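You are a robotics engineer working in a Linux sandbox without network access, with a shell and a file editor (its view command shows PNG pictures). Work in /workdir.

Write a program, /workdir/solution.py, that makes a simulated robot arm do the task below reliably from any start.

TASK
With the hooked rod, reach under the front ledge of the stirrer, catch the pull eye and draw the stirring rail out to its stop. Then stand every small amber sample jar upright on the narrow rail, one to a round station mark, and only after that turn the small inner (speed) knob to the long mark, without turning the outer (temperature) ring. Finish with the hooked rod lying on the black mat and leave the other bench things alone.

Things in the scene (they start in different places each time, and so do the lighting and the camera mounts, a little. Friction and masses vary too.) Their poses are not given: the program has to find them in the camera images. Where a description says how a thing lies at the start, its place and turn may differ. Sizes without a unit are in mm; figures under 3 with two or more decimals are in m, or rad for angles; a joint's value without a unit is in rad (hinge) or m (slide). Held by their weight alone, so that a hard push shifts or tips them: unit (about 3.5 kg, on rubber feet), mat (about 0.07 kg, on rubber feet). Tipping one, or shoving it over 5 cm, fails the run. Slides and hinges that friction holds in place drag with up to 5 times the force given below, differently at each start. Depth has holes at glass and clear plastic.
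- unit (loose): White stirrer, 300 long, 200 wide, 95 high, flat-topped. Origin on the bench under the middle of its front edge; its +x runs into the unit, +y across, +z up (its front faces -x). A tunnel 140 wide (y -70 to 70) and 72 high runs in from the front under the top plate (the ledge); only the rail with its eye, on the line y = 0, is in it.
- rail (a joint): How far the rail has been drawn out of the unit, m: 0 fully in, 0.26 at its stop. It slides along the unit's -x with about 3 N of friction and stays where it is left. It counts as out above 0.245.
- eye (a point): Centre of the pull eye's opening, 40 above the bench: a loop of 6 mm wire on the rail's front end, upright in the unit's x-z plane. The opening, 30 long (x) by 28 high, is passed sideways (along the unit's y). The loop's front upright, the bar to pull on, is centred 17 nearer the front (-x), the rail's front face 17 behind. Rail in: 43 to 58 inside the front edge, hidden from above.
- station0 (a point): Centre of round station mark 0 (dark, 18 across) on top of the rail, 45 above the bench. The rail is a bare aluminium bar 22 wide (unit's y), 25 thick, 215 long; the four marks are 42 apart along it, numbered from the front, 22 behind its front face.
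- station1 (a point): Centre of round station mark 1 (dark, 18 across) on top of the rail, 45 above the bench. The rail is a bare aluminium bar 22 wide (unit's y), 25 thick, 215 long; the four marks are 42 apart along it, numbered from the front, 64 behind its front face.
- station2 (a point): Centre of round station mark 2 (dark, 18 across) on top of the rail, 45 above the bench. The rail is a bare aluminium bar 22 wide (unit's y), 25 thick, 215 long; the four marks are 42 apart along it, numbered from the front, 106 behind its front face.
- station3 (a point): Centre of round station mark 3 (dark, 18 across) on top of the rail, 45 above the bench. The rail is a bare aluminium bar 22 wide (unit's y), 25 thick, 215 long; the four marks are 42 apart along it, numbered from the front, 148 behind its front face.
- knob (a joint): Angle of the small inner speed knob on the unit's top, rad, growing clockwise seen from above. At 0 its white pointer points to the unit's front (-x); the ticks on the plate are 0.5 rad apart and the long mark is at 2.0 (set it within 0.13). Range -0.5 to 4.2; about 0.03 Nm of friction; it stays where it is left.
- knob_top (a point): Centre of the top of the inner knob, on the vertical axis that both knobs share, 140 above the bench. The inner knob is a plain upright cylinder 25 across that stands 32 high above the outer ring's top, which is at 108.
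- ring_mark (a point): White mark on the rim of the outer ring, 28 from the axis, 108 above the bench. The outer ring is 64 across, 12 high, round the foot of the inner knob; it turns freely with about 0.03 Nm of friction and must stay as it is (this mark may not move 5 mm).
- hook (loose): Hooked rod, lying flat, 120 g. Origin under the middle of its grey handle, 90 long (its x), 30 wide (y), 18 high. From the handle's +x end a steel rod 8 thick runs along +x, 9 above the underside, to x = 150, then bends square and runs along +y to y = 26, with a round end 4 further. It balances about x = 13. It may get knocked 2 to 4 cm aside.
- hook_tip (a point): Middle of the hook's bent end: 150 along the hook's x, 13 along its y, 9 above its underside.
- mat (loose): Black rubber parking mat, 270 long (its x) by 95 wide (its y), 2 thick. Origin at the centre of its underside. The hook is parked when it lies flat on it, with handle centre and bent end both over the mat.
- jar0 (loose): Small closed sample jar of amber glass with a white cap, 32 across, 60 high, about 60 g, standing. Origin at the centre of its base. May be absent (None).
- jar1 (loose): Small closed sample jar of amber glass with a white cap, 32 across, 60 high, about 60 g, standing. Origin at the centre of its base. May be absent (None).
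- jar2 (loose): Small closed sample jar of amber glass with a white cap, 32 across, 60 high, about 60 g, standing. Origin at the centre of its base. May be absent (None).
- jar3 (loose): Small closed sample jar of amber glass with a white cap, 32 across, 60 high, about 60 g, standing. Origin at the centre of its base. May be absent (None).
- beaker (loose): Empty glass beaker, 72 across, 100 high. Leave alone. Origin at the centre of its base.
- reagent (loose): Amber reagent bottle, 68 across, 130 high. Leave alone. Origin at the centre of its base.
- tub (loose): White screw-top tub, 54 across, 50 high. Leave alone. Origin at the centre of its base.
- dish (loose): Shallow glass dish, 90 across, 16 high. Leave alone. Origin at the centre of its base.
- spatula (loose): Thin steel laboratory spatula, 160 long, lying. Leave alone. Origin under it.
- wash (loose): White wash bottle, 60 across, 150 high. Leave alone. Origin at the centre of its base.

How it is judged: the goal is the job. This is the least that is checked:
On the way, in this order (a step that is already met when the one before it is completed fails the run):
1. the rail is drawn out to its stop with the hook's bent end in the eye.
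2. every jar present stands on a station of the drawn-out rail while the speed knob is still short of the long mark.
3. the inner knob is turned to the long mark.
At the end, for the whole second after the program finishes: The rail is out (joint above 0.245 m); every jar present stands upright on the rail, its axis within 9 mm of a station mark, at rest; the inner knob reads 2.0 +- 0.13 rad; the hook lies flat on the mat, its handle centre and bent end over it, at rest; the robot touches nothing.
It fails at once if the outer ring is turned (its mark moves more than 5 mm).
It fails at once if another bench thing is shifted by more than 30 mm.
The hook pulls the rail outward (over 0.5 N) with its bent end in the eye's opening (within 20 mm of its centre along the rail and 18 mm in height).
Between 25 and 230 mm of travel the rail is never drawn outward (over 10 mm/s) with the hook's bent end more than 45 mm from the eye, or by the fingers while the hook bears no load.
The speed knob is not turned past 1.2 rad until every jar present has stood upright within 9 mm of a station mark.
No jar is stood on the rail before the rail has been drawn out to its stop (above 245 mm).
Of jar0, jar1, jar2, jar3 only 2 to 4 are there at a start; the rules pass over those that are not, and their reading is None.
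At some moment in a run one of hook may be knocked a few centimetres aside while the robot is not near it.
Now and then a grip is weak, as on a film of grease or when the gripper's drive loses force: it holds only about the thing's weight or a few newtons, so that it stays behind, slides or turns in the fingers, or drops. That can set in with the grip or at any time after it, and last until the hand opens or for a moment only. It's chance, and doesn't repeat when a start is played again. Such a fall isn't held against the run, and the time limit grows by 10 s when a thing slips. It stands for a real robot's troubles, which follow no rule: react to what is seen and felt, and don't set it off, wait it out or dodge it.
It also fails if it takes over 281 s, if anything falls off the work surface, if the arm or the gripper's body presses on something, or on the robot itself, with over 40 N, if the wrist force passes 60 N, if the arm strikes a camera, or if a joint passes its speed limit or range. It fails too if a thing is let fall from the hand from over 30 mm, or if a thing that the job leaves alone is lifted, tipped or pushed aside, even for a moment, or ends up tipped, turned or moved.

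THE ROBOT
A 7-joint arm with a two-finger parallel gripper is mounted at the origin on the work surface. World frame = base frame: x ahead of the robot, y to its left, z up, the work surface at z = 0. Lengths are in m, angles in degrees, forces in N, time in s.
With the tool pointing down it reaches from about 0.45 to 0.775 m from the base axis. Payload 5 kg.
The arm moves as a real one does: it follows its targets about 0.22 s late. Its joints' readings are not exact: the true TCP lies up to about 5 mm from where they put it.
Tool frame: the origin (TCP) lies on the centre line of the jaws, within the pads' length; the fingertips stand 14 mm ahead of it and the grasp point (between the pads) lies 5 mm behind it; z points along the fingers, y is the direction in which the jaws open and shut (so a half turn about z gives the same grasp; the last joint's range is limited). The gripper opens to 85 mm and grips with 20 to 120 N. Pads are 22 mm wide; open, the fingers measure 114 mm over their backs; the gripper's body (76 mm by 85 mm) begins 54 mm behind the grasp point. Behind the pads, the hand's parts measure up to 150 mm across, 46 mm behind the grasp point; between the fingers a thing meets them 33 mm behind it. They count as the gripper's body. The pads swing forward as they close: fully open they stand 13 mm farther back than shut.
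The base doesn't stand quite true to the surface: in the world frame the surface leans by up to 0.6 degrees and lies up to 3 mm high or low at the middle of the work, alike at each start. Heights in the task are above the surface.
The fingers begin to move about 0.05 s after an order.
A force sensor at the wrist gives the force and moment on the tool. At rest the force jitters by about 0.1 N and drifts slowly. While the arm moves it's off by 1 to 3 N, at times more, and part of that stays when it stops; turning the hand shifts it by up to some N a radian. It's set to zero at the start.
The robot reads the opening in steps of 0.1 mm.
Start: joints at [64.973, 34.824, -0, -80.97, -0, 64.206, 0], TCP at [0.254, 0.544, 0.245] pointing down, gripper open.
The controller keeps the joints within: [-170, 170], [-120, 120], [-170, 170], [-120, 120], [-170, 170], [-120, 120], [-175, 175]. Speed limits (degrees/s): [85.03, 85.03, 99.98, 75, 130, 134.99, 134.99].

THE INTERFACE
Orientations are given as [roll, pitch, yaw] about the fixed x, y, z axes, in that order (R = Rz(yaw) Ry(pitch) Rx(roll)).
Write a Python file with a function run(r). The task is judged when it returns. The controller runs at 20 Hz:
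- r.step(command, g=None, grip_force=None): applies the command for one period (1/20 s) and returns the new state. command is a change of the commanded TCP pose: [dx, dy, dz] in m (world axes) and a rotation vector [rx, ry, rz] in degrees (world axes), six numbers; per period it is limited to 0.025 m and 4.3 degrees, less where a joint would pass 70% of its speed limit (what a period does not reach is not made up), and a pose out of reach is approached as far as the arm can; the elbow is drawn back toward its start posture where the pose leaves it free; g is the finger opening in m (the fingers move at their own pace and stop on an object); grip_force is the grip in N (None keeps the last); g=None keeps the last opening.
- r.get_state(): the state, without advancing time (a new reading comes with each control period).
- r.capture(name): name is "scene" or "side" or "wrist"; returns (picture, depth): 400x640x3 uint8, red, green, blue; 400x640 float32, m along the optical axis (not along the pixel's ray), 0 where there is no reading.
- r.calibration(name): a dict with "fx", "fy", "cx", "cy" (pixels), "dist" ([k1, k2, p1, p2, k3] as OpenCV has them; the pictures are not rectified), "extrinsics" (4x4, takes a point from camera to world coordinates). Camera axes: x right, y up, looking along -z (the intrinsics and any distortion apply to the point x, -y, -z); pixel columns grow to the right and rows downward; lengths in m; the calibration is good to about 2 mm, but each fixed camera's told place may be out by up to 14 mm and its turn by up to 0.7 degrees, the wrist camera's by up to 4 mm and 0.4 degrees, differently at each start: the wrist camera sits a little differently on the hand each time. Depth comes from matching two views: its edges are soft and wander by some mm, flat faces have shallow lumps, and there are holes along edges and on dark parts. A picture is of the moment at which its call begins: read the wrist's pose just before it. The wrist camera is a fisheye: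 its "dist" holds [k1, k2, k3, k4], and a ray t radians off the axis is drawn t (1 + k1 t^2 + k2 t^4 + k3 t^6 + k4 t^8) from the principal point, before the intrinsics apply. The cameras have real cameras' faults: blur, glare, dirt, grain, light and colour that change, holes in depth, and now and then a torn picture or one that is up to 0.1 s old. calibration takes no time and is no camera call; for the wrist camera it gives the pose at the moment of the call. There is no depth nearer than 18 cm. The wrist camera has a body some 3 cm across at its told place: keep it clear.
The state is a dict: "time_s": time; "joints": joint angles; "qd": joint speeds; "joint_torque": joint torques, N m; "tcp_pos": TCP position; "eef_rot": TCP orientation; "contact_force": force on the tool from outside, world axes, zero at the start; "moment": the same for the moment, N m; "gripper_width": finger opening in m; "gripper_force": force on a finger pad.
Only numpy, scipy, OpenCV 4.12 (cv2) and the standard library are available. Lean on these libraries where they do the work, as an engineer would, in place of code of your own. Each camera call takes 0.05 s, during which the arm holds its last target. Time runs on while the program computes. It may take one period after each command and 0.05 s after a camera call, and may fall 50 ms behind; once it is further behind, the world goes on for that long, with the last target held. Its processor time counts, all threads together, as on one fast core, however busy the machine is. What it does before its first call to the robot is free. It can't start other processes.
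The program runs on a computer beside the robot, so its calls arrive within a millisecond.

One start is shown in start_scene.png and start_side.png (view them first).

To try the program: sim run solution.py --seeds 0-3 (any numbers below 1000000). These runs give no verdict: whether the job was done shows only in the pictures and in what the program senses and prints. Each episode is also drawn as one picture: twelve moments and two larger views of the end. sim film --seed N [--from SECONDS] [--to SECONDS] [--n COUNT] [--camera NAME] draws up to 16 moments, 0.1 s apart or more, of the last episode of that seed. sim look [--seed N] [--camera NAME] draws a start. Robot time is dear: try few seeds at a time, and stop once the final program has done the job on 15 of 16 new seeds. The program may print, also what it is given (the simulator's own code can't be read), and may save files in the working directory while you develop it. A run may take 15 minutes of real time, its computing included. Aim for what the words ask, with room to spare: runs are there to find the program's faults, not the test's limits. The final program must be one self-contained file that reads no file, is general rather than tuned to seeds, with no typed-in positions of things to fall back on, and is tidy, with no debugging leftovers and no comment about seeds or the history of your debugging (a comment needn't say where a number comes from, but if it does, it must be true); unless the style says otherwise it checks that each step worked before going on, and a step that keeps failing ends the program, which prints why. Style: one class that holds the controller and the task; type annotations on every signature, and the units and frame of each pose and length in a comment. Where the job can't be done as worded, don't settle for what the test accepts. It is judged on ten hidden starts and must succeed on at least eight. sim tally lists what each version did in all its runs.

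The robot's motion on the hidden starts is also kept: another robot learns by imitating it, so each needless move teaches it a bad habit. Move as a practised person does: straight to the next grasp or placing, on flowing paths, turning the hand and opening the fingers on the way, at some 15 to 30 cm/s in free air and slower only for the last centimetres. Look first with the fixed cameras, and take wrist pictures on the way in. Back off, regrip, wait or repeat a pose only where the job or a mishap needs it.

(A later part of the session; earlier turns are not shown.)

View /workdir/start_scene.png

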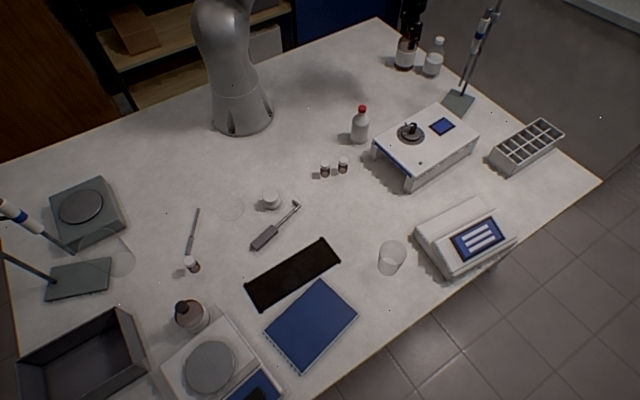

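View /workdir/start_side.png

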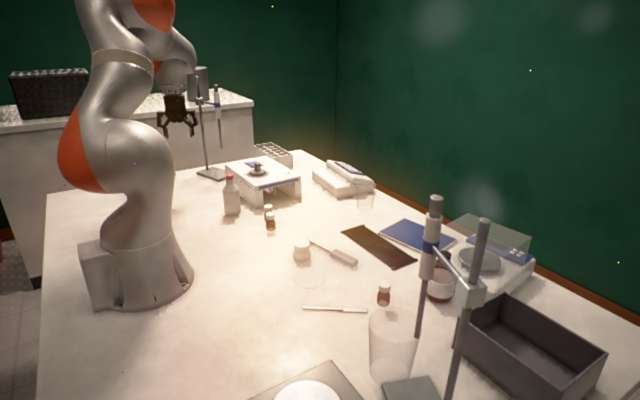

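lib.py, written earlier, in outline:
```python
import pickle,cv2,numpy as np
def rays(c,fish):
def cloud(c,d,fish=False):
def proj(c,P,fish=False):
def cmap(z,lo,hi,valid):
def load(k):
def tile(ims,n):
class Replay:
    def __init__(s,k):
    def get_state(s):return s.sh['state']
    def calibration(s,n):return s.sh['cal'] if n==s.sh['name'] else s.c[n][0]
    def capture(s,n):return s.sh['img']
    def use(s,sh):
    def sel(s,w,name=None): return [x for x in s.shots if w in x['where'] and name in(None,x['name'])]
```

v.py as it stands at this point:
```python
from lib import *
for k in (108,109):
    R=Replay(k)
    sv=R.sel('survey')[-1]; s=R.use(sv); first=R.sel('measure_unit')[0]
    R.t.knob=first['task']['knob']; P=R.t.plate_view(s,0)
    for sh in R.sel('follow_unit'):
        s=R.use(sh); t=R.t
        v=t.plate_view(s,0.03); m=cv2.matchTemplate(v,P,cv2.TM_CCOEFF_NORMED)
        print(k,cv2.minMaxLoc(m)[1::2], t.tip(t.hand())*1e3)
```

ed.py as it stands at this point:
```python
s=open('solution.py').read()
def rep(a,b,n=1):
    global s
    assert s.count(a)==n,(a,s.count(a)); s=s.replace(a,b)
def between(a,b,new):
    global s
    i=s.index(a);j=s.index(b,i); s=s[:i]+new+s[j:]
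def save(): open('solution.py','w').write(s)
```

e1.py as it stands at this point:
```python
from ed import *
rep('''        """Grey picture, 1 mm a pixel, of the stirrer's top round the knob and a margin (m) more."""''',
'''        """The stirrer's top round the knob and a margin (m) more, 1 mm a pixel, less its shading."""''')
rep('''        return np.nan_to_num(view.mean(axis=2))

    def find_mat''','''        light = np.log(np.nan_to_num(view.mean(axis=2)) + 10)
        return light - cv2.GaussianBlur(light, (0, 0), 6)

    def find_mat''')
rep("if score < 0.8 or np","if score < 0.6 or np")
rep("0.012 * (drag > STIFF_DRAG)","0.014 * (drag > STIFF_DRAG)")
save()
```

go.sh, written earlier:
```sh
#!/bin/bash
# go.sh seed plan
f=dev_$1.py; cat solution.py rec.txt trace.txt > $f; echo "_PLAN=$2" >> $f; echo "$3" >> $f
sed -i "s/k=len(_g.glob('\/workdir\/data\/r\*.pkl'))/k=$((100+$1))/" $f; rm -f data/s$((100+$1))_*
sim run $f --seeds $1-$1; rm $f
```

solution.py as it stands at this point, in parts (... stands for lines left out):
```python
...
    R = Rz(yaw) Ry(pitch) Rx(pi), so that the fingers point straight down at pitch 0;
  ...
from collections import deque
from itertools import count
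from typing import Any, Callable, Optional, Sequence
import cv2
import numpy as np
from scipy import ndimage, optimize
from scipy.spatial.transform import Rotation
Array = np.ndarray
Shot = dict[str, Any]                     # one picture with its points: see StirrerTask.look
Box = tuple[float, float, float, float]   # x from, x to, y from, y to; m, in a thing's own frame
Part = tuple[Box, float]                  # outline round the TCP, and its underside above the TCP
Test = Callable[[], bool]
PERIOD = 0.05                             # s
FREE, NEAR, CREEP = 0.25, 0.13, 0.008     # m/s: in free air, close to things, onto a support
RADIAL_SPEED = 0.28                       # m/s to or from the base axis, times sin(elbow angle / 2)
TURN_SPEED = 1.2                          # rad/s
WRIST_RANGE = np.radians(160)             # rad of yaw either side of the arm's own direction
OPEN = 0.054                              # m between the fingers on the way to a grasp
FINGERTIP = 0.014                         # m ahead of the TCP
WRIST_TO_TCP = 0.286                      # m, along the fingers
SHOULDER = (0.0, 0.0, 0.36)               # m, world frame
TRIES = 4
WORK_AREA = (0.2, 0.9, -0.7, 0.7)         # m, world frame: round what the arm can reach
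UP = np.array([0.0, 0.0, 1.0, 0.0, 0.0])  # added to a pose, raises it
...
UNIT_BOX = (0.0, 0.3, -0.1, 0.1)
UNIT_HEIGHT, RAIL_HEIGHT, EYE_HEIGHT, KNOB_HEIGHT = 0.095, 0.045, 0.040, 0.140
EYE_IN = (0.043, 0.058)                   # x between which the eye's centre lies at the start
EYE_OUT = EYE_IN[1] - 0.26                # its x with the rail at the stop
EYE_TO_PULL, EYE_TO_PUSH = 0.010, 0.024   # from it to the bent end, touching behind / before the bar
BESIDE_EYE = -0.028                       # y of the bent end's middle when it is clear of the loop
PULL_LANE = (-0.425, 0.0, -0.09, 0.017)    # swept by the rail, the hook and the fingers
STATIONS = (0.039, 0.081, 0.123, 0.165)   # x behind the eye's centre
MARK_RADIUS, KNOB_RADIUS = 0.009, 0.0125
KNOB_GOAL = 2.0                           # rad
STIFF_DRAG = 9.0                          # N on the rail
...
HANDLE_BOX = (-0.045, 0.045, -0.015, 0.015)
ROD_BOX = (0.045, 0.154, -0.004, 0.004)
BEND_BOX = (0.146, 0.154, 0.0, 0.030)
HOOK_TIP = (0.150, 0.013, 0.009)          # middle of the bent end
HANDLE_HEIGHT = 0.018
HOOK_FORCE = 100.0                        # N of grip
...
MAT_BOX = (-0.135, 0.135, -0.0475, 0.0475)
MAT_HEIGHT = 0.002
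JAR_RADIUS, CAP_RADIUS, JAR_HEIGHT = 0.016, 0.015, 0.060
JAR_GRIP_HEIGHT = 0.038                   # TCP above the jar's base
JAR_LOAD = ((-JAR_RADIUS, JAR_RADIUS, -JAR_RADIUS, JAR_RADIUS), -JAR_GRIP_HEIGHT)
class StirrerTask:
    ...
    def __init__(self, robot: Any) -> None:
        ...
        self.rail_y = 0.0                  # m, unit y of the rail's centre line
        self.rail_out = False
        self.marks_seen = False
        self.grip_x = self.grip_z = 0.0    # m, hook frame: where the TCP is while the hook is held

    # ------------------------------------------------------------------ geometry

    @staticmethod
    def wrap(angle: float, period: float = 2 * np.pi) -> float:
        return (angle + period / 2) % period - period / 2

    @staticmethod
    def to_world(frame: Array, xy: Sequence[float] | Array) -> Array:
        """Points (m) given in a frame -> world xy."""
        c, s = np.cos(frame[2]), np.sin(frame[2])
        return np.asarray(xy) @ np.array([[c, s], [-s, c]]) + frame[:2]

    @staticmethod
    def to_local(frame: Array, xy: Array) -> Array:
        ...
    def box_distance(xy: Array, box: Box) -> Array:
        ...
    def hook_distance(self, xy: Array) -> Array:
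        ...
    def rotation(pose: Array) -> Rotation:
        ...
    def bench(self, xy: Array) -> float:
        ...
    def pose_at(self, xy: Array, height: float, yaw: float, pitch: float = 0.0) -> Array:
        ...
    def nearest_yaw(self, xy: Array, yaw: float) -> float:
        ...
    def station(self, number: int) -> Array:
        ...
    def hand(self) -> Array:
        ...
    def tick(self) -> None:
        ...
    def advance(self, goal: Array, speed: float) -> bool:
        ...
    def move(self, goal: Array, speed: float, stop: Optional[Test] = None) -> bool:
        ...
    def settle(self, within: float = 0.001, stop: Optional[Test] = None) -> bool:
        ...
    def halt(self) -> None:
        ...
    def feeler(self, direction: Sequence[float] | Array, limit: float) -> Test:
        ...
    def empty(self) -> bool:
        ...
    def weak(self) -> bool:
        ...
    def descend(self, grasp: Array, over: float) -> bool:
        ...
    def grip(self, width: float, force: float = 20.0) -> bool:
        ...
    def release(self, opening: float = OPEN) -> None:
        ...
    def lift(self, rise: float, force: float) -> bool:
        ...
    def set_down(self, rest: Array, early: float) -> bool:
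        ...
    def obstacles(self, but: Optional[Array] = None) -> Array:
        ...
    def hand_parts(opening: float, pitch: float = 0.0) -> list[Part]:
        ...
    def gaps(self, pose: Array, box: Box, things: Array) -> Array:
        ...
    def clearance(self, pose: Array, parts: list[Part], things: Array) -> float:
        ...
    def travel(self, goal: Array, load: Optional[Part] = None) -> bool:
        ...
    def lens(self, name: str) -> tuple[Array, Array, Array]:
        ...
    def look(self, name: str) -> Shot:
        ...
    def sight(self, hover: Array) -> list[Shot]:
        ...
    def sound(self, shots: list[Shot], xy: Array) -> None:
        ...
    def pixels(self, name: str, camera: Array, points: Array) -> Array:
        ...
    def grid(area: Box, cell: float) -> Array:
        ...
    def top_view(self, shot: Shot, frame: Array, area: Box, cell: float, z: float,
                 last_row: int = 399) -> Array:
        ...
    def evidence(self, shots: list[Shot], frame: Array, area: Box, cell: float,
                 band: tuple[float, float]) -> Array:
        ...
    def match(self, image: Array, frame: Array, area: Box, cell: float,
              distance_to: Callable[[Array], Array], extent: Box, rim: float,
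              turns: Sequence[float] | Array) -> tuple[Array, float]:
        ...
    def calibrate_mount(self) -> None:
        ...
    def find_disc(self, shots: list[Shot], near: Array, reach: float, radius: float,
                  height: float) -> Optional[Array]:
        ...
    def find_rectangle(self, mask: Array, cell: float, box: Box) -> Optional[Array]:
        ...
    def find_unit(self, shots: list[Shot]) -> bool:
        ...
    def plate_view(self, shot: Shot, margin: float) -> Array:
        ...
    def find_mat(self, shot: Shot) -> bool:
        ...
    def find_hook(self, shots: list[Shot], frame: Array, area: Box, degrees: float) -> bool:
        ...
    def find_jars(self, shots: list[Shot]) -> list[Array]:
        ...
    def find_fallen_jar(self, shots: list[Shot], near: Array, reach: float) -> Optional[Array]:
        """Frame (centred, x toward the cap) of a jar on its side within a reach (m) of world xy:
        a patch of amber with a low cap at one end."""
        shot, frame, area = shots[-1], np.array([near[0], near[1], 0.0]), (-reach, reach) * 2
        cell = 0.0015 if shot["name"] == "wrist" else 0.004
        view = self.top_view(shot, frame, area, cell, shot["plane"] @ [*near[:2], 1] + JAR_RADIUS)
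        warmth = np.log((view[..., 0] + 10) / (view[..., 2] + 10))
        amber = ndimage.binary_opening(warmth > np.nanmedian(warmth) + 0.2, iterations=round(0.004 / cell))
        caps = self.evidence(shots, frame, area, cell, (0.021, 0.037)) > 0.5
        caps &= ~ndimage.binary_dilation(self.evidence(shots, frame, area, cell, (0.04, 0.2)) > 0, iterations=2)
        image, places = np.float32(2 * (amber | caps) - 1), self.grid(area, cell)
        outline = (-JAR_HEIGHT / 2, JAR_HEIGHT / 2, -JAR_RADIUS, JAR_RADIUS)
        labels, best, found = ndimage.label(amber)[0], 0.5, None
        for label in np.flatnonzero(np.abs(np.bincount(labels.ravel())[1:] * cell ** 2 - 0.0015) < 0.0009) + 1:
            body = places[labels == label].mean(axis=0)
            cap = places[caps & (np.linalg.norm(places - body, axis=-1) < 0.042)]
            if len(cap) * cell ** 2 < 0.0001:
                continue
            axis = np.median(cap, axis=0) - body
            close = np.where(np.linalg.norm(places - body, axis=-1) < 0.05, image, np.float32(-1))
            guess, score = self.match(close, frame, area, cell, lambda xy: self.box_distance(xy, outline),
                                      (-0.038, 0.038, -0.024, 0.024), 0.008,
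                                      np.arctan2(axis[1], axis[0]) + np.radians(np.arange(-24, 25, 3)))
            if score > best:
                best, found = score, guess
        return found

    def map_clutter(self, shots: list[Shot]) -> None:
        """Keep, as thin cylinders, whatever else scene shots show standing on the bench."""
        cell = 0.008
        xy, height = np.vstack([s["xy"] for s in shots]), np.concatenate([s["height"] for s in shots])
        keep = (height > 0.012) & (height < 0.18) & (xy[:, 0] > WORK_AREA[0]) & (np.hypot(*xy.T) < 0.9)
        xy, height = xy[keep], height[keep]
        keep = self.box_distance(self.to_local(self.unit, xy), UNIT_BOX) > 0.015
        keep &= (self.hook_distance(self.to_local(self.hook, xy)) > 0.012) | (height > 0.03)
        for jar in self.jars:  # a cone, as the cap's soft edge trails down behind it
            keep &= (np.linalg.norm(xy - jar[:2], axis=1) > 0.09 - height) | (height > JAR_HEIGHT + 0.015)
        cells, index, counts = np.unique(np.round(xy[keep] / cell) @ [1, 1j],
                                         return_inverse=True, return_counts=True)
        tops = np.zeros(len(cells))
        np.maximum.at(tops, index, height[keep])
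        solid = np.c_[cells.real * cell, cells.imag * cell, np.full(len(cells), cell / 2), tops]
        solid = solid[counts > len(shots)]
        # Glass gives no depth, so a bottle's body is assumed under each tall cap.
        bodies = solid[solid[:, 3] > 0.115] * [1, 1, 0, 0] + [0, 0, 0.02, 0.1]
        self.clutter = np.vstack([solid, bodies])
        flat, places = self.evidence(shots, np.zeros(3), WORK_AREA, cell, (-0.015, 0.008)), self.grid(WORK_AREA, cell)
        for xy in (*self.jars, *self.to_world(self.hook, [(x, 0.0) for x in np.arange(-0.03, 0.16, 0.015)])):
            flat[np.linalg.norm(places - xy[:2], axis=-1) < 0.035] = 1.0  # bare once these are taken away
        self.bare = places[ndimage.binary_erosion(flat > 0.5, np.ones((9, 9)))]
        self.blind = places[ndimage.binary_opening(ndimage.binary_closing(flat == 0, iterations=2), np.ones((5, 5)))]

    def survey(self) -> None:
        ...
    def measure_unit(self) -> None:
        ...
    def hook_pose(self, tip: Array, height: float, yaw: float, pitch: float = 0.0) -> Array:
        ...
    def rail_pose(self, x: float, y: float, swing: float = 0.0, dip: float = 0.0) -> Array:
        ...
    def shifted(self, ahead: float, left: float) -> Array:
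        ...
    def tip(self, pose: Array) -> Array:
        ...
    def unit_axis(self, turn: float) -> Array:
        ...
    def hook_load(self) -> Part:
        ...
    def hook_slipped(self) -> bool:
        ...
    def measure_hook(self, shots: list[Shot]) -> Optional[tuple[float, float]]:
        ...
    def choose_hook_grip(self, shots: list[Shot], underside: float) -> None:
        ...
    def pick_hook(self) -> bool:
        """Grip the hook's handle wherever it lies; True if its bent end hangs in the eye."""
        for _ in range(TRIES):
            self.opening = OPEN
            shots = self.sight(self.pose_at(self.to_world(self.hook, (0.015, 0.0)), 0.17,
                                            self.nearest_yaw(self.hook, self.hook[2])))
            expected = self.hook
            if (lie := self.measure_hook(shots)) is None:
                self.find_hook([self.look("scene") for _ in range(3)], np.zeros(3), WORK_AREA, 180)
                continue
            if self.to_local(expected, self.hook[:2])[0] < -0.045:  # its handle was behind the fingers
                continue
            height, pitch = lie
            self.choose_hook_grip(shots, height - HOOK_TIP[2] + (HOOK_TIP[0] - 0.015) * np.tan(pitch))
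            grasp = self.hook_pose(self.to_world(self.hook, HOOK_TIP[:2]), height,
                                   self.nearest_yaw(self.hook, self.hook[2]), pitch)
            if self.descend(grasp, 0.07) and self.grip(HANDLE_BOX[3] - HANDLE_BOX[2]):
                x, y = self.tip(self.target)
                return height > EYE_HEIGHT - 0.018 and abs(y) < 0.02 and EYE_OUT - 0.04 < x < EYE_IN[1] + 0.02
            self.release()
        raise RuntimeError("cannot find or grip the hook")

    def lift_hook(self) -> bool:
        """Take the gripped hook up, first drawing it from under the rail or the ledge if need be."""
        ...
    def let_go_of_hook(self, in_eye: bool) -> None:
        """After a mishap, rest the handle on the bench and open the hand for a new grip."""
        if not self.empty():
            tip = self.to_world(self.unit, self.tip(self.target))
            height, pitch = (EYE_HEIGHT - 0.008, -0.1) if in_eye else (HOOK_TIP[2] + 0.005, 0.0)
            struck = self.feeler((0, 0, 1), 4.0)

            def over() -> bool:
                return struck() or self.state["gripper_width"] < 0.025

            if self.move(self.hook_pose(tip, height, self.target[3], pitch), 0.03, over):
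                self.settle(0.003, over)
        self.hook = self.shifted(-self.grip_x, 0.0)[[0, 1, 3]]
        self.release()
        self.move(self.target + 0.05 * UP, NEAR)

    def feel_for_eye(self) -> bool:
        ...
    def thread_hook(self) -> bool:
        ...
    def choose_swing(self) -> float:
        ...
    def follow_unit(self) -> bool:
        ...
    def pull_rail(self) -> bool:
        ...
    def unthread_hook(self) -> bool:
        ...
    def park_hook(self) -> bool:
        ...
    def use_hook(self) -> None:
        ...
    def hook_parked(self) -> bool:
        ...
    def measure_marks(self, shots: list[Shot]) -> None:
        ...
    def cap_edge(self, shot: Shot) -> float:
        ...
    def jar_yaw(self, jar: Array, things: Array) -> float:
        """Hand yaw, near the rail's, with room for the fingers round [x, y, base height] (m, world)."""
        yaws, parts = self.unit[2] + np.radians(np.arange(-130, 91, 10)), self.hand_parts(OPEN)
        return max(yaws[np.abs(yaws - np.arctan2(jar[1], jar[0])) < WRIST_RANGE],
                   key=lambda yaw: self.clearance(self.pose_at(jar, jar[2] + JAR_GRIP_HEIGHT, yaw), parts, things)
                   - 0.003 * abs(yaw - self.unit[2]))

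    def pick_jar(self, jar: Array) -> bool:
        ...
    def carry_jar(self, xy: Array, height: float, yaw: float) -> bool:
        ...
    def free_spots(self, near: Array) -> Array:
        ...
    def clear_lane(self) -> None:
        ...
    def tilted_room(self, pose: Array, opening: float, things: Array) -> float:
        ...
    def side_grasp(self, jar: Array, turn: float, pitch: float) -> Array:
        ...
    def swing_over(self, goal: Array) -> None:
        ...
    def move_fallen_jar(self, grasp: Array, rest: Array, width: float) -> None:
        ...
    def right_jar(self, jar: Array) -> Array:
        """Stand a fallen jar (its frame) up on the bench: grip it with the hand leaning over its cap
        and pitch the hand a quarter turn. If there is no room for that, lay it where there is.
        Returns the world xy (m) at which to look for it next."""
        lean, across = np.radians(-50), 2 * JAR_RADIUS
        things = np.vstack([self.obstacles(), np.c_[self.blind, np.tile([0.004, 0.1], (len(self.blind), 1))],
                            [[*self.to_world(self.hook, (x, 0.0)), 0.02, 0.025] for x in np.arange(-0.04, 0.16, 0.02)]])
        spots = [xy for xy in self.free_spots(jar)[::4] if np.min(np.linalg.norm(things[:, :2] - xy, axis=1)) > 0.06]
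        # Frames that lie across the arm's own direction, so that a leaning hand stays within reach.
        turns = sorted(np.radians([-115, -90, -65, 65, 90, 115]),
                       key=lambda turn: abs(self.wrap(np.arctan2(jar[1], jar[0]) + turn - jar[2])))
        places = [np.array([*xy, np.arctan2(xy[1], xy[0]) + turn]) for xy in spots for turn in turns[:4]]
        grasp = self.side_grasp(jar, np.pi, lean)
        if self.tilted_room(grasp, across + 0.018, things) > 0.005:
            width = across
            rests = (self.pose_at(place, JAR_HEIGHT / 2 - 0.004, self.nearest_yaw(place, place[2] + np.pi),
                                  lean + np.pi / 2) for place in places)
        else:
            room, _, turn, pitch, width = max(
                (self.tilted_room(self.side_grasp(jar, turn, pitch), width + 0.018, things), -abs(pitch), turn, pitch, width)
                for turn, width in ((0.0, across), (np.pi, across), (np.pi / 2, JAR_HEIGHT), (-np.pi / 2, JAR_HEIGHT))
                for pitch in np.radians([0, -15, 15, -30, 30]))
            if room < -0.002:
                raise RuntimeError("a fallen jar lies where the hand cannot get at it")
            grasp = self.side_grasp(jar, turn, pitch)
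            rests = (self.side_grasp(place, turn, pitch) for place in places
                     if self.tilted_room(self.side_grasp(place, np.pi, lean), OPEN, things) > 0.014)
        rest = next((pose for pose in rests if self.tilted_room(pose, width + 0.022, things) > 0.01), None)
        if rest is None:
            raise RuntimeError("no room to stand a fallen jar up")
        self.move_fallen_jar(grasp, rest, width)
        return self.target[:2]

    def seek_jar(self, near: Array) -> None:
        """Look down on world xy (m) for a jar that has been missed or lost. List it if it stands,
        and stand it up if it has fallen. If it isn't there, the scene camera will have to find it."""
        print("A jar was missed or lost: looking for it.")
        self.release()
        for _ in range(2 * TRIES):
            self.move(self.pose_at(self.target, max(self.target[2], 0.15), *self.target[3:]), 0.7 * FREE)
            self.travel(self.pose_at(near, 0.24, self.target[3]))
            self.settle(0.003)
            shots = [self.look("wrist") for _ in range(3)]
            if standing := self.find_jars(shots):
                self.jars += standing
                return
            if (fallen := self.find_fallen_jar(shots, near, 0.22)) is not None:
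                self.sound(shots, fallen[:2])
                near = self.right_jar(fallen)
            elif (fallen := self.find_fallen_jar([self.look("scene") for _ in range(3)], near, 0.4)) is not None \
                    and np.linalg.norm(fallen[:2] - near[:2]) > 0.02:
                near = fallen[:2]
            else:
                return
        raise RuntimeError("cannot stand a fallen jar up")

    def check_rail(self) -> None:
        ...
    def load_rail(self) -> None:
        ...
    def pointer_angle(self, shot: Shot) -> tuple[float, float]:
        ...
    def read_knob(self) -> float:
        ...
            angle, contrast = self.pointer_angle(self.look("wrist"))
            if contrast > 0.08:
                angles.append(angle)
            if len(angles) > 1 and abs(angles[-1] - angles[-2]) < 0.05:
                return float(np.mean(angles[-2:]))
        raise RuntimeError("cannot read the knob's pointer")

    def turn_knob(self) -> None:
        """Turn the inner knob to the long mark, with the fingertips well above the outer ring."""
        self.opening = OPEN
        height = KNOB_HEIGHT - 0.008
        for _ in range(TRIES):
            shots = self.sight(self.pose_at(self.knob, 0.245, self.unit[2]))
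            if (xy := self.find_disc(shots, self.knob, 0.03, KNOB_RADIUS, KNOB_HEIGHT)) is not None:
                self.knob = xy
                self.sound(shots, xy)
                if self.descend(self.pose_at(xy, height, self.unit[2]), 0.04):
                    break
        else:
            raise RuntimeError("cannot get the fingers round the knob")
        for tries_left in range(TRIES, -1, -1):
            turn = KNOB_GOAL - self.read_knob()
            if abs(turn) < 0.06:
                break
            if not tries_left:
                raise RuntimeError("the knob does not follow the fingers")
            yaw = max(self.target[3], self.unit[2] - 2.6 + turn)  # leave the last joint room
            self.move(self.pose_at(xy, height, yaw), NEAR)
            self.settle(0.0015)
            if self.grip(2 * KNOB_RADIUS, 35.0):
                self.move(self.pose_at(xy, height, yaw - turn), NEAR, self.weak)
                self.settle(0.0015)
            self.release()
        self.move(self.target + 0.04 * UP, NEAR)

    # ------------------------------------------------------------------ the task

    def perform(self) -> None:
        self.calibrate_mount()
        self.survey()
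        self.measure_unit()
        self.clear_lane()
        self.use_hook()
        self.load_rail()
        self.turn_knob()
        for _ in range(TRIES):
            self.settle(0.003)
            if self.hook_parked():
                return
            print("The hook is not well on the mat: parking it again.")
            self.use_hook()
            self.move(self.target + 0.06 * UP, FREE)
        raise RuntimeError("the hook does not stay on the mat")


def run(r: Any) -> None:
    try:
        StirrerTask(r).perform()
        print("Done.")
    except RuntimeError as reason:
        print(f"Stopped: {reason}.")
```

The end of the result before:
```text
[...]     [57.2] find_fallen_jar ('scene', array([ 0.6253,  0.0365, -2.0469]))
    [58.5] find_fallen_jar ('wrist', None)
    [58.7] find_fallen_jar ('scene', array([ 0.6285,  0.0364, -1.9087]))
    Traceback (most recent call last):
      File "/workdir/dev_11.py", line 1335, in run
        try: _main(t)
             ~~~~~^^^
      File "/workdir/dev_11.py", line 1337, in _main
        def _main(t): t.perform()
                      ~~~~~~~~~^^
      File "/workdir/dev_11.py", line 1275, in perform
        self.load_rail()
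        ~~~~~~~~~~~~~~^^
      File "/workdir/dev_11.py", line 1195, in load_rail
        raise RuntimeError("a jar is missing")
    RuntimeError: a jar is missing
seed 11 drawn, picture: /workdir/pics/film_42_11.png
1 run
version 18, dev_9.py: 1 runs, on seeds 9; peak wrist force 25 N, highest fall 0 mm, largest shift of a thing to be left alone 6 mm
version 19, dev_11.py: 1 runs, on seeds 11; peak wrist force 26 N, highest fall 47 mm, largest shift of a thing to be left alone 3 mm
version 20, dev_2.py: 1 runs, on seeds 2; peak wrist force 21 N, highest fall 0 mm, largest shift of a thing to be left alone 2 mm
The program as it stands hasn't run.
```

```bash
cd /workdir && cat > v.py <<'EOF'
from lib import *
R=Replay(111)
S=R.sel('seek_jar','wrist')
print([round(s['state']['time_s'],1) for s in S])
ims=[show(S[i]['img'][0]) for i in (2,5,8,11)]
for i in (5,8):
    sh=S[i]; s=R.use(sh); ims.append(cmap(np.where(sh['img'][1]>0,(cloud(sh['cal'],sh['img'][1],True)[...,2]),0),0,0.06,sh['img'][1]>0))
cv2.imwrite('pics/a.png',tile(ims,2))
EOF
python3 v.py
```

View /workdir/pics/a.png

```text
[41.7, 41.7, 41.8, 53.5, 53.6, 53.6, 56.9, 57.0, 57.0, 58.4, 58.4, 58.5]
```

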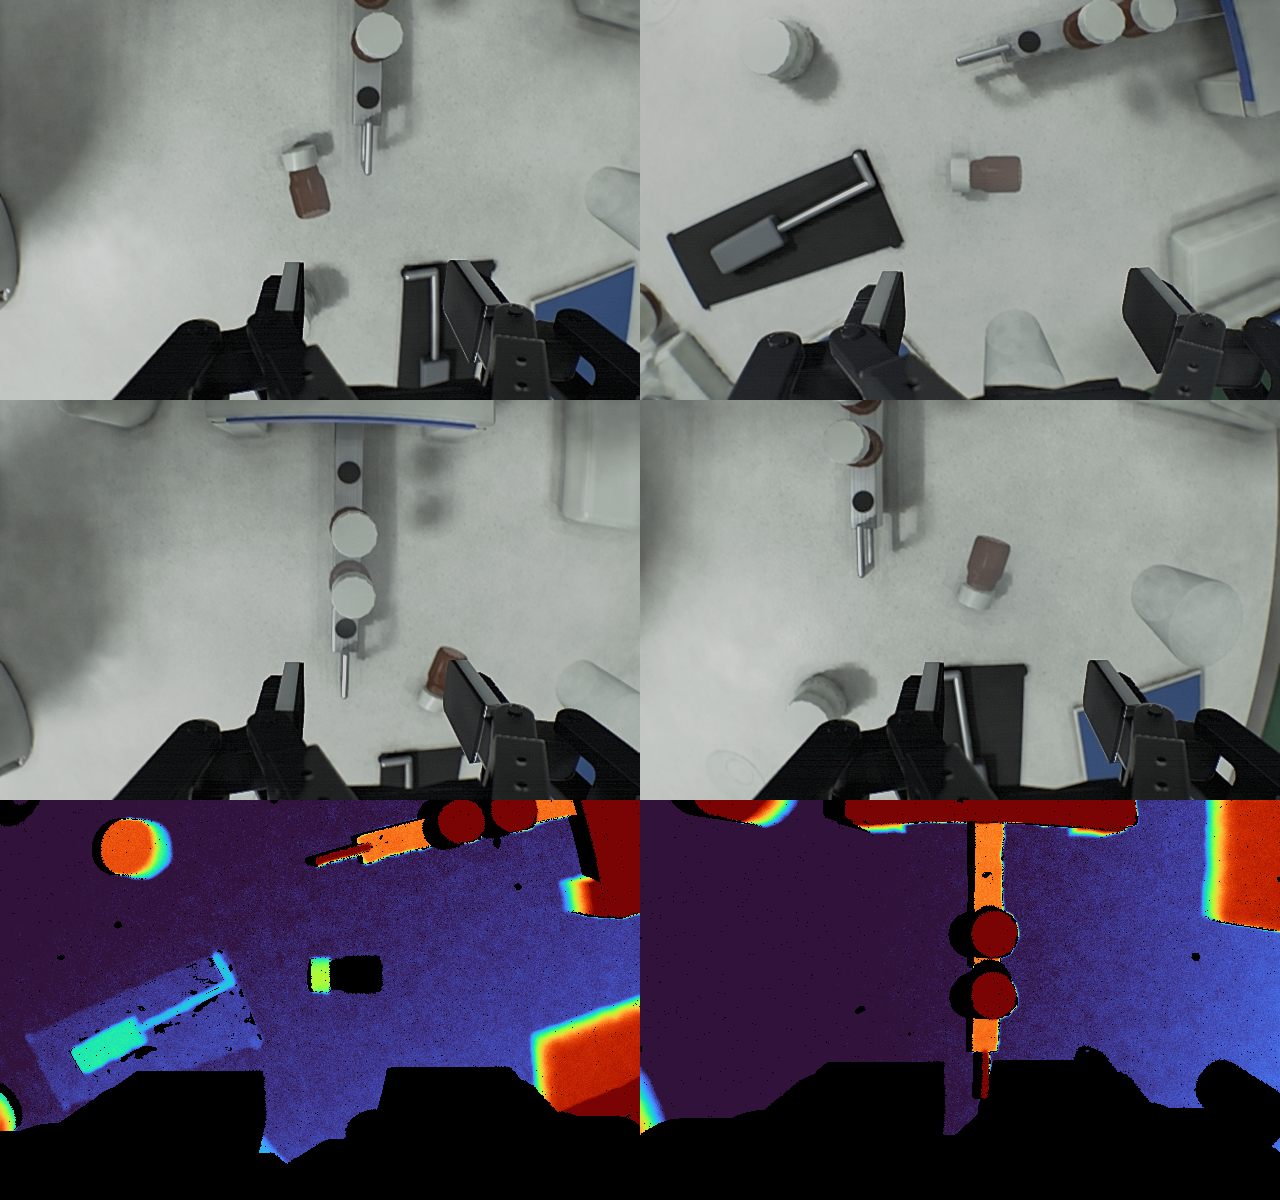

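```bash
cd /workdir && cat > v.py <<'EOF'
from lib import *
R=Replay(111)
S=R.sel('seek_jar','wrist')
for i,near in ((2,(0.48,0.0335)),(5,(0.6186,0.0358)),(11,(0.6186,0.0358))):
    s=R.use(S[i]); t=R.t
    v=t.top_view(s,np.array([*near,0]),(-0.03,0.03)*2,0.0015,0.018)
    w=np.log((v[...,0]+10)/(v[...,2]+10)); print(np.nanpercentile(w,[10,50,75,85,95]))
EOF
python3 v.py
```

```text
[-0.0126  0.      0.1726  0.2673  0.3245]
[-0.0132  0.      0.1245  0.1506  0.1632]
[-0.0155 -0.0066  0.1164  0.1484  0.1754]
```

```bash
cd /workdir && cat > e1.py <<'EOF'
from ed import *
rep('''        amber = ndimage.binary_opening(warmth > np.nanmedian(warmth) + 0.2, iterations=round(0.004 / cell))
''','''        glass = self.evidence(shots, frame, area, cell, (0.0, 0.3)) == 0  # no depth: a faint tint will do
        amber = ndimage.binary_opening(warmth > np.nanmedian(warmth) + np.where(glass, 0.06, 0.2),
                                       iterations=round(0.004 / cell))
''')
save()
EOF
python3 e1.py; cat > v.py <<'EOF'
from lib import *
R=Replay(111)
for name in ('wrist','scene'):
  S=R.sel('seek_jar',name)
  for i in range(0,len(S),3):
    s=[R.use(x) for x in S[i:i+3]]; t=R.t
    print(name,t.find_fallen_jar(s,np.array([.56,.03]),0.22 if name=='wrist' else .4))
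EOF
python3 v.py
```

```text
wrist [0.4787 0.0325 1.7147]
wrist [ 0.6238  0.0346 -2.0069]
wrist None
wrist [ 0.6241  0.0337 -1.9024]
scene [ 0.6254  0.0385 -1.9914]
scene [ 0.6257  0.0385 -2.0015]
scene [ 0.6281  0.0361 -1.573 ]
```

```bash
cd /workdir && python3 -c "
from lib import *
log,_=load(102); L=[l for l in log if 'turn_knob' in l[3] and 'move' in l[3]]; print(len(L),[i for i,l in enumerate(L) if l[2]==0])"
./go.sh 11 "[('thread_hook+travel',12,'drop'),('load_rail+carry_jar+travel',45,'drop'),('turn_knob+move',32,'drop')]" 2>&1 | tail -32; sim tally | tail -2
```

```text
63 [28, 29, 30, 31, 32, 33, 34, 35, 36, 37, 38, 39, 40, 41, 42, 43, 44, 45, 46, 47, 48, 49, 50, 51, 52, 53, 54, 55]
    [24.0] find_disc ('0.060', array([2., 4.]))
    [24.1] measure_marks (True, array([1.25, 0.  ]))
    [27.1] measure_marks (True, array([ 0.25, -0.25]))
    [28.3] set_down (True, 'dz -0.0 doubt 2.5 F 15')
    [30.2] find_disc ('0.060', array([1., 4.]))
    [34.5] set_down (True, 'dz 0.4 doubt 2.5 F 16')
    [37.0] find_disc ('0.060', array([1., 7.]))
    [39.8] INJECT drop load_rail+carry_jar+travel [ 0.472  -0.0749  0.1173]
    [40.4] A jar was missed or lost: looking for it.
    [42.1] find_fallen_jar ('wrist', array([0.4793, 0.036 , 1.6935]))
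    [51.9] set_down (True, 'dz 1.6 doubt 6.0 F 18')
    [52.1] move_fallen_jar (array([0.4793, 0.036 , 0.0233, 0.1227, 0.    ]), array([0.6266, 0.0358, 0.0236, 2.7623, 0.    ]), 0.06)
    [54.0] find_fallen_jar ('wrist', array([ 0.632 ,  0.035 , -1.8963]))
    [67.2] set_down (True, 'dz -4.7 doubt 6.0 F 15')
    [67.3] move_fallen_jar (array([ 0.6332,  0.0388,  0.025 ,  1.2453, -0.8727]), array([0.6346, 0.0358, 0.03  , 1.1908, 0.6981]), 0.032)
    [71.0] find_disc ('0.060', array([4., 1.]))
    [75.1] set_down (True, 'dz 0.3 doubt 2.5 F 15')
    [76.9] find_disc ('0.105', array([0., 0.]))
    [76.9] find_disc ('0.105', array([0., 0.]))
    [77.0] find_disc ('0.105', array([0., 0.]))
    [78.4] find_disc ('0.140', array([-7., -1.]))
    [79.6] read_knob 0.548
    [80.1] INJECT drop turn_knob+move [0.5152 0.3809 0.1338]
    [80.9] read_knob 0.585
    [83.3] read_knob 1.98
    [84.1] hook_parked (False, array([-19.3373,   6.6387, 128.9588,  32.6625]))
    [84.1] The hook is not well on the mat: parking it again.
    [87.2] measure_hook (array([ 0.0109, -0.    ]), array([ 0.6039, -0.2146,  1.6392]))
    [90.9] set_down (True, 'dz 0.5 doubt 4.5 F 22')
    [92.3] hook_parked (True, array([-58.9954, -14.4777,  91.0046,  -1.4777]))
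seed 11 drawn, picture: /workdir/pics/film_43_11.png
1 run
version 21, dev_11.py: 1 runs, on seeds 11; peak wrist force 26 N, highest fall 60 mm, largest shift of a thing to be left alone 2 mm
The program as it stands hasn't run.
```

```bash
cd /workdir && awk 'length>110{print FILENAME":"FNR": "length": "$0}' solution.py | cut -c13-; python3 - <<'EOF'
import ast,re
src=open('/workdir/solution.py').read();t=ast.parse(src)
for n in ast.walk(t):
    if isinstance(n,ast.FunctionDef):
        if n.returns is None or any(a.annotation is None and a.arg!='self' for a in n.args.args): print('ann',n.name)
        if not ast.get_docstring(n): print('doc',n.name)
        if len(re.findall(r'\b'+n.name+r'\b',src))<2: print('unused',n.name)
for w in set(re.findall(r'\b[A-Z][A-Z_]{2,}\b',src)):
    if len(re.findall(r'\b'+w+r'\b',src))<2: print('const',w)
EOF
python3 -m pyflakes solution.py
```

```text
547: 113:         self.unit = np.array([*self.to_world(frame, (-UNIT_BOX[1] / 2, 0.0)), self.nearest_yaw(frame, frame[2])])
573: 111:         found, score = self.match(image, frame, area, 0.004, self.hook_distance, (-0.06, 0.168, -0.028, 0.044),
585: 113:             keep = self.box_distance(self.to_local(self.unit, xy), (self.eye - 0.015, 0.0, -0.005, 0.005)) > 0.01
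598: 112:             if abs(top - JAR_HEIGHT) < 0.006 and narrow > 0.0045 and wide < 0.012 and not (on_bottle or listed):
614: 112:         caps &= ~ndimage.binary_dilation(self.evidence(shots, frame, area, cell, (0.04, 0.2)) > 0, iterations=2)
618: 111:         for label in np.flatnonzero(np.abs(np.bincount(labels.ravel())[1:] * cell ** 2 - 0.0015) < 0.0009) + 1:
651: 118:         flat, places = self.evidence(shots, np.zeros(3), WORK_AREA, cell, (-0.015, 0.008)), self.grid(WORK_AREA, cell)
655: 117:         self.blind = places[ndimage.binary_opening(ndimage.binary_closing(flat == 0, iterations=2), np.ones((5, 5)))]
688: 115:                 found, score = self.match(image, self.unit, area, cell, lambda xy: self.box_distance(xy, UNIT_BOX),
694: 112:                 for places in (self.knob, self.hook, self.mat, self.clutter, self.bare, self.blind, *self.jars):
721: 115:         return self.to_local(self.unit, (pose[:3] + Rotation.from_euler("yz", pose[[4, 3]]).apply(tcp_to_tip))[:2])
729: 112:         return (HANDLE_BOX[0] - self.grip_x, ROD_BOX[1] - self.grip_x, HANDLE_BOX[2], BEND_BOX[3]), -self.grip_z
738: 114:             view = self.top_view(shot, shot["hand"][[0, 1, 3]], area, cell, shot["hand"][2] - self.grip_z + 0.016)
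840: 121:         if self.move(self.rail_pose(EYE_IN[1] - EYE_TO_PUSH + 0.01, 0.0), 0.02, self.feeler(self.unit_axis(np.pi), 2.0)):
872: 111:         lane = self.clutter[self.box_distance(self.to_local(self.unit, self.clutter[:, :2]), PULL_LANE) < 0.06]
1000: 112:         rise = ndimage.gaussian_filter1d((view[:, 0] - view[:, 2]) / (view[:, 0] + view[:, 2] + 10), 3, order=1)
1008: 114:                    key=lambda yaw: self.clearance(self.pose_at(jar, jar[2] + JAR_GRIP_HEIGHT, yaw), parts, things)
1117: 120:                             [[*self.to_world(self.hook, (x, 0.0)), 0.02, 0.025] for x in np.arange(-0.04, 0.16, 0.02)]])
1118: 117:         spots = [xy for xy in self.free_spots(jar)[::4] if np.min(np.linalg.norm(things[:, :2] - xy, axis=1)) > 0.06]
1130: 125:                 (self.tilted_room(self.side_grasp(jar, turn, pitch), width + 0.018, things), -abs(pitch), turn, pitch, width)
1131: 118:                 for turn, width in ((0.0, across), (np.pi, across), (np.pi / 2, JAR_HEIGHT), (-np.pi / 2, JAR_HEIGHT))
1160: 114:             elif (fallen := self.find_fallen_jar([self.look("scene") for _ in range(3)], near, 0.4)) is not None \
doc run
doc __init__
unused __init__
doc wrap
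doc rotation
doc perform
doc over
const TM_CCORR
const INTER_LINEAR
```

```bash
cd /workdir && cat > e1.py <<'EOF'
from ed import *
rep('''        self.unit = np.array([*self.to_world(frame, (-UNIT_BOX[1] / 2, 0.0)), self.nearest_yaw(frame, frame[2])])
''','''        front = self.to_world(frame, (-UNIT_BOX[1] / 2, 0.0))
        self.unit = np.array([*front, self.nearest_yaw(frame, frame[2])])
''')
rep('''        found, score = self.match(image, frame, area, 0.004, self.hook_distance, (-0.06, 0.168, -0.028, 0.044),
                                  0.012, np.radians(np.arange(-degrees, degrees + 1, 5)))
''','''        extent, turns = (-0.06, 0.168, -0.028, 0.044), np.radians(np.arange(-degrees, degrees + 1, 5))
        found, score = self.match(image, frame, area, 0.004, self.hook_distance, extent, 0.012, turns)
''')
rep('''            keep = self.box_distance(self.to_local(self.unit, xy), (self.eye - 0.015, 0.0, -0.005, 0.005)) > 0.01
''','''            rail = (self.eye - 0.015, 0.0, -0.005, 0.005)
            keep = self.box_distance(self.to_local(self.unit, xy), rail) > 0.01
''')
rep('''            if abs(top - JAR_HEIGHT) < 0.006 and narrow > 0.0045 and wide < 0.012 and not (on_bottle or listed):
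''','''            like_cap = abs(top - JAR_HEIGHT) < 0.006 and narrow > 0.0045 and wide < 0.012
            if like_cap and not (on_bottle or listed):
''')
rep('''        caps &= ~ndimage.binary_dilation(self.evidence(shots, frame, area, cell, (0.04, 0.2)) > 0, iterations=2)
''','''        taller = self.evidence(shots, frame, area, cell, (0.04, 0.2)) > 0
        caps &= ~ndimage.binary_dilation(taller, iterations=2)
''')
rep('''        for label in np.flatnonzero(np.abs(np.bincount(labels.ravel())[1:] * cell ** 2 - 0.0015) < 0.0009) + 1:
''','''        sizes = np.bincount(labels.ravel())[1:] * cell ** 2  # m^2
        for label in np.flatnonzero(np.abs(sizes - 0.0015) < 0.0009) + 1:
''')
rep('''        flat, places = self.evidence(shots, np.zeros(3), WORK_AREA, cell, (-0.015, 0.008)), self.grid(WORK_AREA, cell)
''','''        flat = self.evidence(shots, np.zeros(3), WORK_AREA, cell, (-0.015, 0.008))
        places = self.grid(WORK_AREA, cell)
''')
rep('''        for xy in (*self.jars, *self.to_world(self.hook, [(x, 0.0) for x in np.arange(-0.03, 0.16, 0.015)])):
''','''        for xy in (*self.jars, *self.hook_line()):
''')
rep('''        self.blind = places[ndimage.binary_opening(ndimage.binary_closing(flat == 0, iterations=2), np.ones((5, 5)))]
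''','''        holes = ndimage.binary_closing(flat == 0, iterations=2)
        self.blind = places[ndimage.binary_opening(holes, np.ones((5, 5)))]
''')
rep('''                found, score = self.match(image, self.unit, area, cell, lambda xy: self.box_distance(xy, UNIT_BOX),
''','''                found, score = self.match(image, self.unit, area, cell,
                                          lambda xy: self.box_distance(xy, UNIT_BOX),
''')
rep('''                for places in (self.knob, self.hook, self.mat, self.clutter, self.bare, self.blind, *self.jars):
                    places[..., :2] += self.scene_shift
''','''                for seen in (self.knob, self.hook, self.mat, self.clutter, self.bare, self.blind, *self.jars):
                    seen[..., :2] += self.scene_shift
''')
rep('''        return self.to_local(self.unit, (pose[:3] + Rotation.from_euler("yz", pose[[4, 3]]).apply(tcp_to_tip))[:2])
''','''        tip = pose[:3] + Rotation.from_euler("yz", pose[[4, 3]]).apply(tcp_to_tip)
        return self.to_local(self.unit, tip[:2])
''')
rep('''        return (HANDLE_BOX[0] - self.grip_x, ROD_BOX[1] - self.grip_x, HANDLE_BOX[2], BEND_BOX[3]), -self.grip_z
''','''        outline = (HANDLE_BOX[0] - self.grip_x, ROD_BOX[1] - self.grip_x, HANDLE_BOX[2], BEND_BOX[3])
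        return outline, -self.grip_z
''')
rep('''            view = self.top_view(shot, shot["hand"][[0, 1, 3]], area, cell, shot["hand"][2] - self.grip_z + 0.016)
''','''            hand = shot["hand"]
            view = self.top_view(shot, hand[[0, 1, 3]], area, cell, hand[2] - self.grip_z + 0.016)
''')
rep('''        if self.move(self.rail_pose(EYE_IN[1] - EYE_TO_PUSH + 0.01, 0.0), 0.02, self.feeler(self.unit_axis(np.pi), 2.0)):
''','''        touched = self.feeler(self.unit_axis(np.pi), 2.0)
        if self.move(self.rail_pose(EYE_IN[1] - EYE_TO_PUSH + 0.01, 0.0), 0.02, touched):
''')
rep('''        lane = self.clutter[self.box_distance(self.to_local(self.unit, self.clutter[:, :2]), PULL_LANE) < 0.06]
        room = [min(self.clearance(self.rail_pose(x, 0.0, swing), parts, lane)
''','''        near = self.box_distance(self.to_local(self.unit, self.clutter[:, :2]), PULL_LANE) < 0.06
        room = [min(self.clearance(self.rail_pose(x, 0.0, swing), parts, self.clutter[near])
''')
rep('''        rise = ndimage.gaussian_filter1d((view[:, 0] - view[:, 2]) / (view[:, 0] + view[:, 2] + 10), 3, order=1)
''','''        warmth = (view[:, 0] - view[:, 2]) / (view[:, 0] + view[:, 2] + 10)
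        rise = ndimage.gaussian_filter1d(warmth, 3, order=1)
''')
rep('''        return max(yaws[np.abs(yaws - np.arctan2(jar[1], jar[0])) < WRIST_RANGE],
                   key=lambda yaw: self.clearance(self.pose_at(jar, jar[2] + JAR_GRIP_HEIGHT, yaw), parts, things)
                   - 0.003 * abs(yaw - self.unit[2]))
''','''        yaws = yaws[np.abs(yaws - np.arctan2(jar[1], jar[0])) < WRIST_RANGE]
        room = [self.clearance(self.pose_at(jar, jar[2] + JAR_GRIP_HEIGHT, yaw), parts, things) for yaw in yaws]
        return yaws[np.argmax(room - 0.003 * np.abs(yaws - self.unit[2]))]
''')
rep('''        things = np.vstack([self.obstacles(), np.c_[self.blind, np.tile([0.004, 0.1], (len(self.blind), 1))],
                            [[*self.to_world(self.hook, (x, 0.0)), 0.02, 0.025] for x in np.arange(-0.04, 0.16, 0.02)]])
        spots = [xy for xy in self.free_spots(jar)[::4] if np.min(np.linalg.norm(things[:, :2] - xy, axis=1)) > 0.06]
''','''        things = np.array([*self.obstacles(), *([*xy, 0.004, 0.1] for xy in self.blind),
                           *([*xy, 0.02, 0.025] for xy in self.hook_line())])
        spots = [xy for xy in self.free_spots(jar)[::4] if np.hypot(*(things[:, :2] - xy).T).min() > 0.06]
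''')
rep('''            room, _, turn, pitch, width = max(
                (self.tilted_room(self.side_grasp(jar, turn, pitch), width + 0.018, things), -abs(pitch), turn, pitch, width)
                for turn, width in ((0.0, across), (np.pi, across), (np.pi / 2, JAR_HEIGHT), (-np.pi / 2, JAR_HEIGHT))
                for pitch in np.radians([0, -15, 15, -30, 30]))
''','''            grips = ((0.0, across), (np.pi, across), (np.pi / 2, JAR_HEIGHT), (-np.pi / 2, JAR_HEIGHT))
            room, _, turn, pitch, width = max(
                (self.tilted_room(self.side_grasp(jar, turn, pitch), width + 0.018, things),
                 -abs(pitch), turn, pitch, width)
                for turn, width in grips for pitch in np.radians([0, -15, 15, -30, 30]))
''')
rep('''                near = self.right_jar(fallen)
            elif (fallen := self.find_fallen_jar([self.look("scene") for _ in range(3)], near, 0.4)) is not None \\
                    and np.linalg.norm(fallen[:2] - near[:2]) > 0.02:
                near = fallen[:2]
            else:
                return
''','''                near = self.right_jar(fallen)
                continue
            fallen = self.find_fallen_jar([self.look("scene") for _ in range(3)], near, 0.4)
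            if fallen is None or np.linalg.norm(fallen[:2] - near[:2]) < 0.02:
                return
            near = fallen[:2]
''')
rep('''    @staticmethod
    def rotation(pose: Array) -> Rotation:
''','''    def hook_line(self) -> Array:
        """Points (m, world xy) along the handle and the rod, where the hook lies."""
        return self.to_world(self.hook, [(x, 0.0) for x in np.arange(-0.04, 0.16, 0.02)])

    @staticmethod
    def rotation(pose: Array) -> Rotation:
        """A pose's rotation, tool to world."""
''')
rep('''float:
        return (angle + period''','''float:
        """An angle (rad) brought within half a period (rad) of zero."""
        return (angle + period''')
rep('''    def perform(self) -> None:
''','''    def perform(self) -> None:
        """The whole job. A step that keeps failing raises a RuntimeError that says why."""
''')
rep('''    def turn_knob(self) -> None:
        """Turn the inner knob to the long mark, with the fingertips well above the outer ring."""''','''    def turn_knob(self) -> float:
        """Turn the inner knob to the long mark, with the fingertips well above the outer ring.
        Returns the angle (rad) that it then reads."""''')
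rep('''            self.release()
        self.move(self.target + 0.04 * UP, NEAR)

    # ------------------------------------------------------------------ the task''','''            self.release()
        self.move(self.target + 0.04 * UP, NEAR)
        return KNOB_GOAL - turn

    # ------------------------------------------------------------------ the task''')
rep('''        self.turn_knob()
''','''        angle = self.turn_knob()
''')
rep('''            if self.hook_parked():
                return
''','''            if self.hook_parked():
                print(f"Done: rail out, {len(self.placed)} jars on it, knob at {angle:.2f} rad, hook parked.")
                return
''')
rep('''    try:
        StirrerTask(r).perform()
        print("Done.")
''','''    """Do the job with the robot r, or print why it was given up."""
    try:
        StirrerTask(r).perform()
''')
save()
EOF
python3 e1.py; awk 'length>110{print FNR": "length": "$0}' solution.py; python3 -m pyflakes solution.py; nproc; md5sum solution.py; sim run solution.py --seeds 100-103
```

```text
1027: 112:         room = [self.clearance(self.pose_at(jar, jar[2] + JAR_GRIP_HEIGHT, yaw), parts, things) for yaw in yaws]
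4
8e20bbfacbd3e1c2fac7d27edf9da8bd  solution.py
seed 100: ran (54.58 s, 0.38 s of it while the program computed)
  peaks (forces smoothed over 0.04 s; joint_speed as a share of its limit): {'wrist_N': 18.58, 'joint_speed': 0.56}
  printed:
    The hook is not well on the mat: parking it again.
    Done: rail out, 3 jars on it, knob at 1.98 rad, hook parked.
seed 101: ran (58.4 s, 0.25 s of it while the program computed)
  peaks (forces smoothed over 0.04 s; joint_speed as a share of its limit): {'wrist_N': 27.75, 'joint_speed': 0.57}
  printed:
    The hook is not well on the mat: parking it again.
    Done: rail out, 3 jars on it, knob at 2.00 rad, hook parked.
seed 102: ran (49.24 s, 0.19 s of it while the program computed)
  peaks (forces smoothed over 0.04 s; joint_speed as a share of its limit): {'wrist_N': 25.75, 'joint_speed': 0.46}
  printed:
    The grip gave way: gripping anew.
    Done: rail out, 3 jars on it, knob at 2.00 rad, hook parked.
seed 103: ran (58.85 s, 0.1 s of it while the program computed)
  peaks (forces smoothed over 0.04 s; joint_speed as a share of its limit): {'wrist_N': 25.58, 'joint_speed': 0.51}
  printed:
    The hook is not well on the mat: parking it again.
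    Done: rail out, 3 jars on it, knob at 2.00 rad, hook parked.
seed 100 drawn, picture: /workdir/pics/film_47_100.png
seed 101 drawn, picture: /workdir/pics/film_47_101.png
seed 102 drawn, picture: /workdir/pics/film_47_102.png
seed 103 drawn, picture: /workdir/pics/film_47_103.png
4 run
```

View /workdir/pics/film_47_100.png

```bash
cd /workdir && sim tally | tail -2; python3 -c "
import cv2; print(cv2.imread('pics/film_47_100.png').shape)"
```

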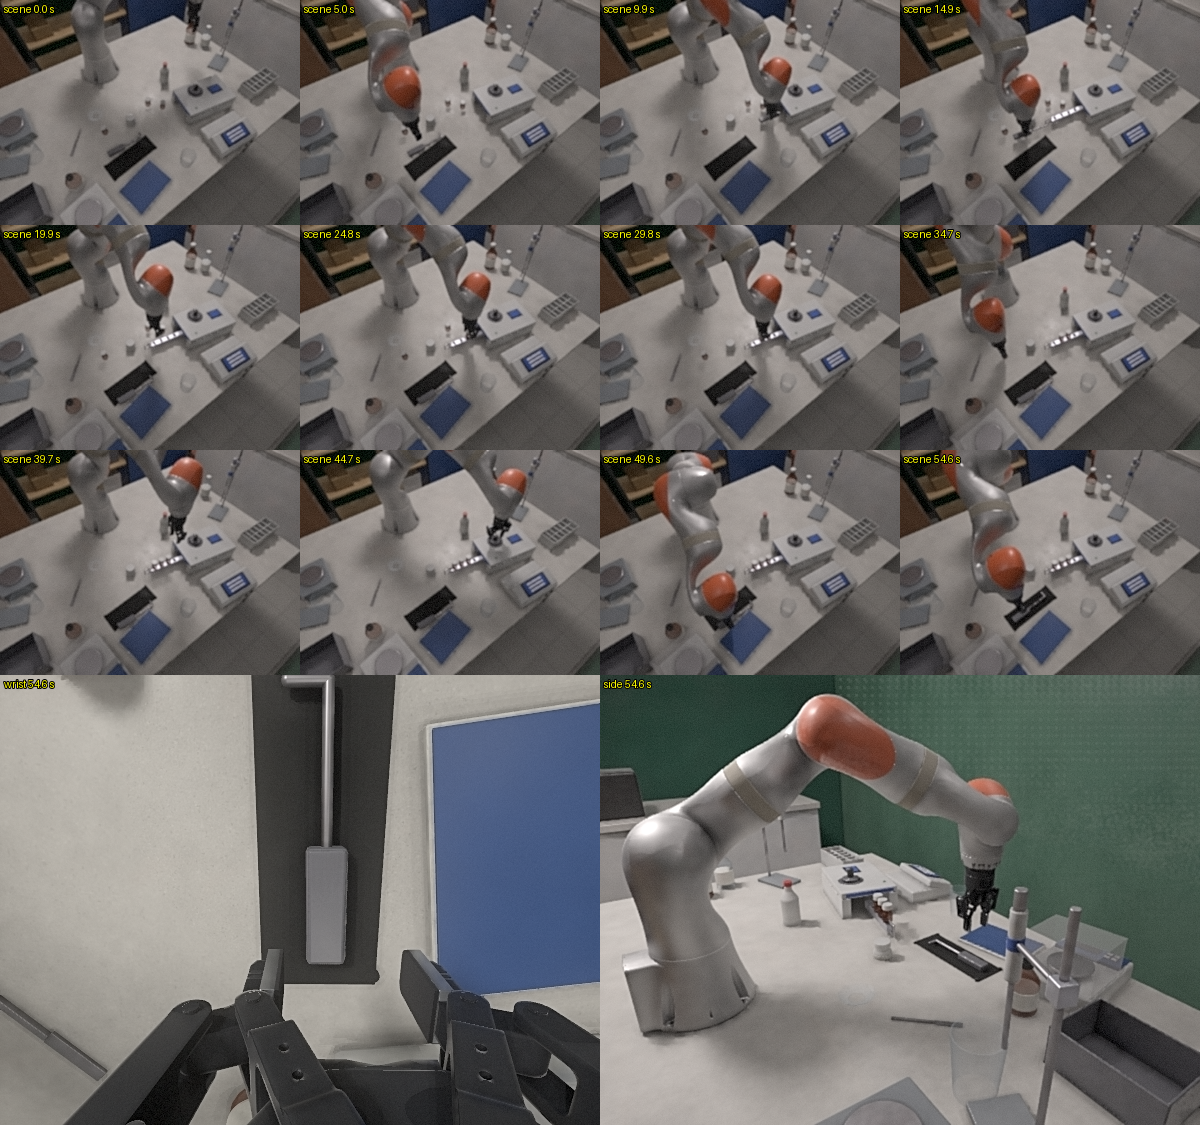

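```text
version 21, dev_11.py: 1 runs, on seeds 11; peak wrist force 26 N, highest fall 60 mm, largest shift of a thing to be left alone 2 mm
version 22, solution.py as it stands: 4 runs, on seeds 100-103; peak wrist force 28 N, highest fall 0 mm, largest shift of a thing to be left alone 2 mm
(1125, 1200, 3)
```

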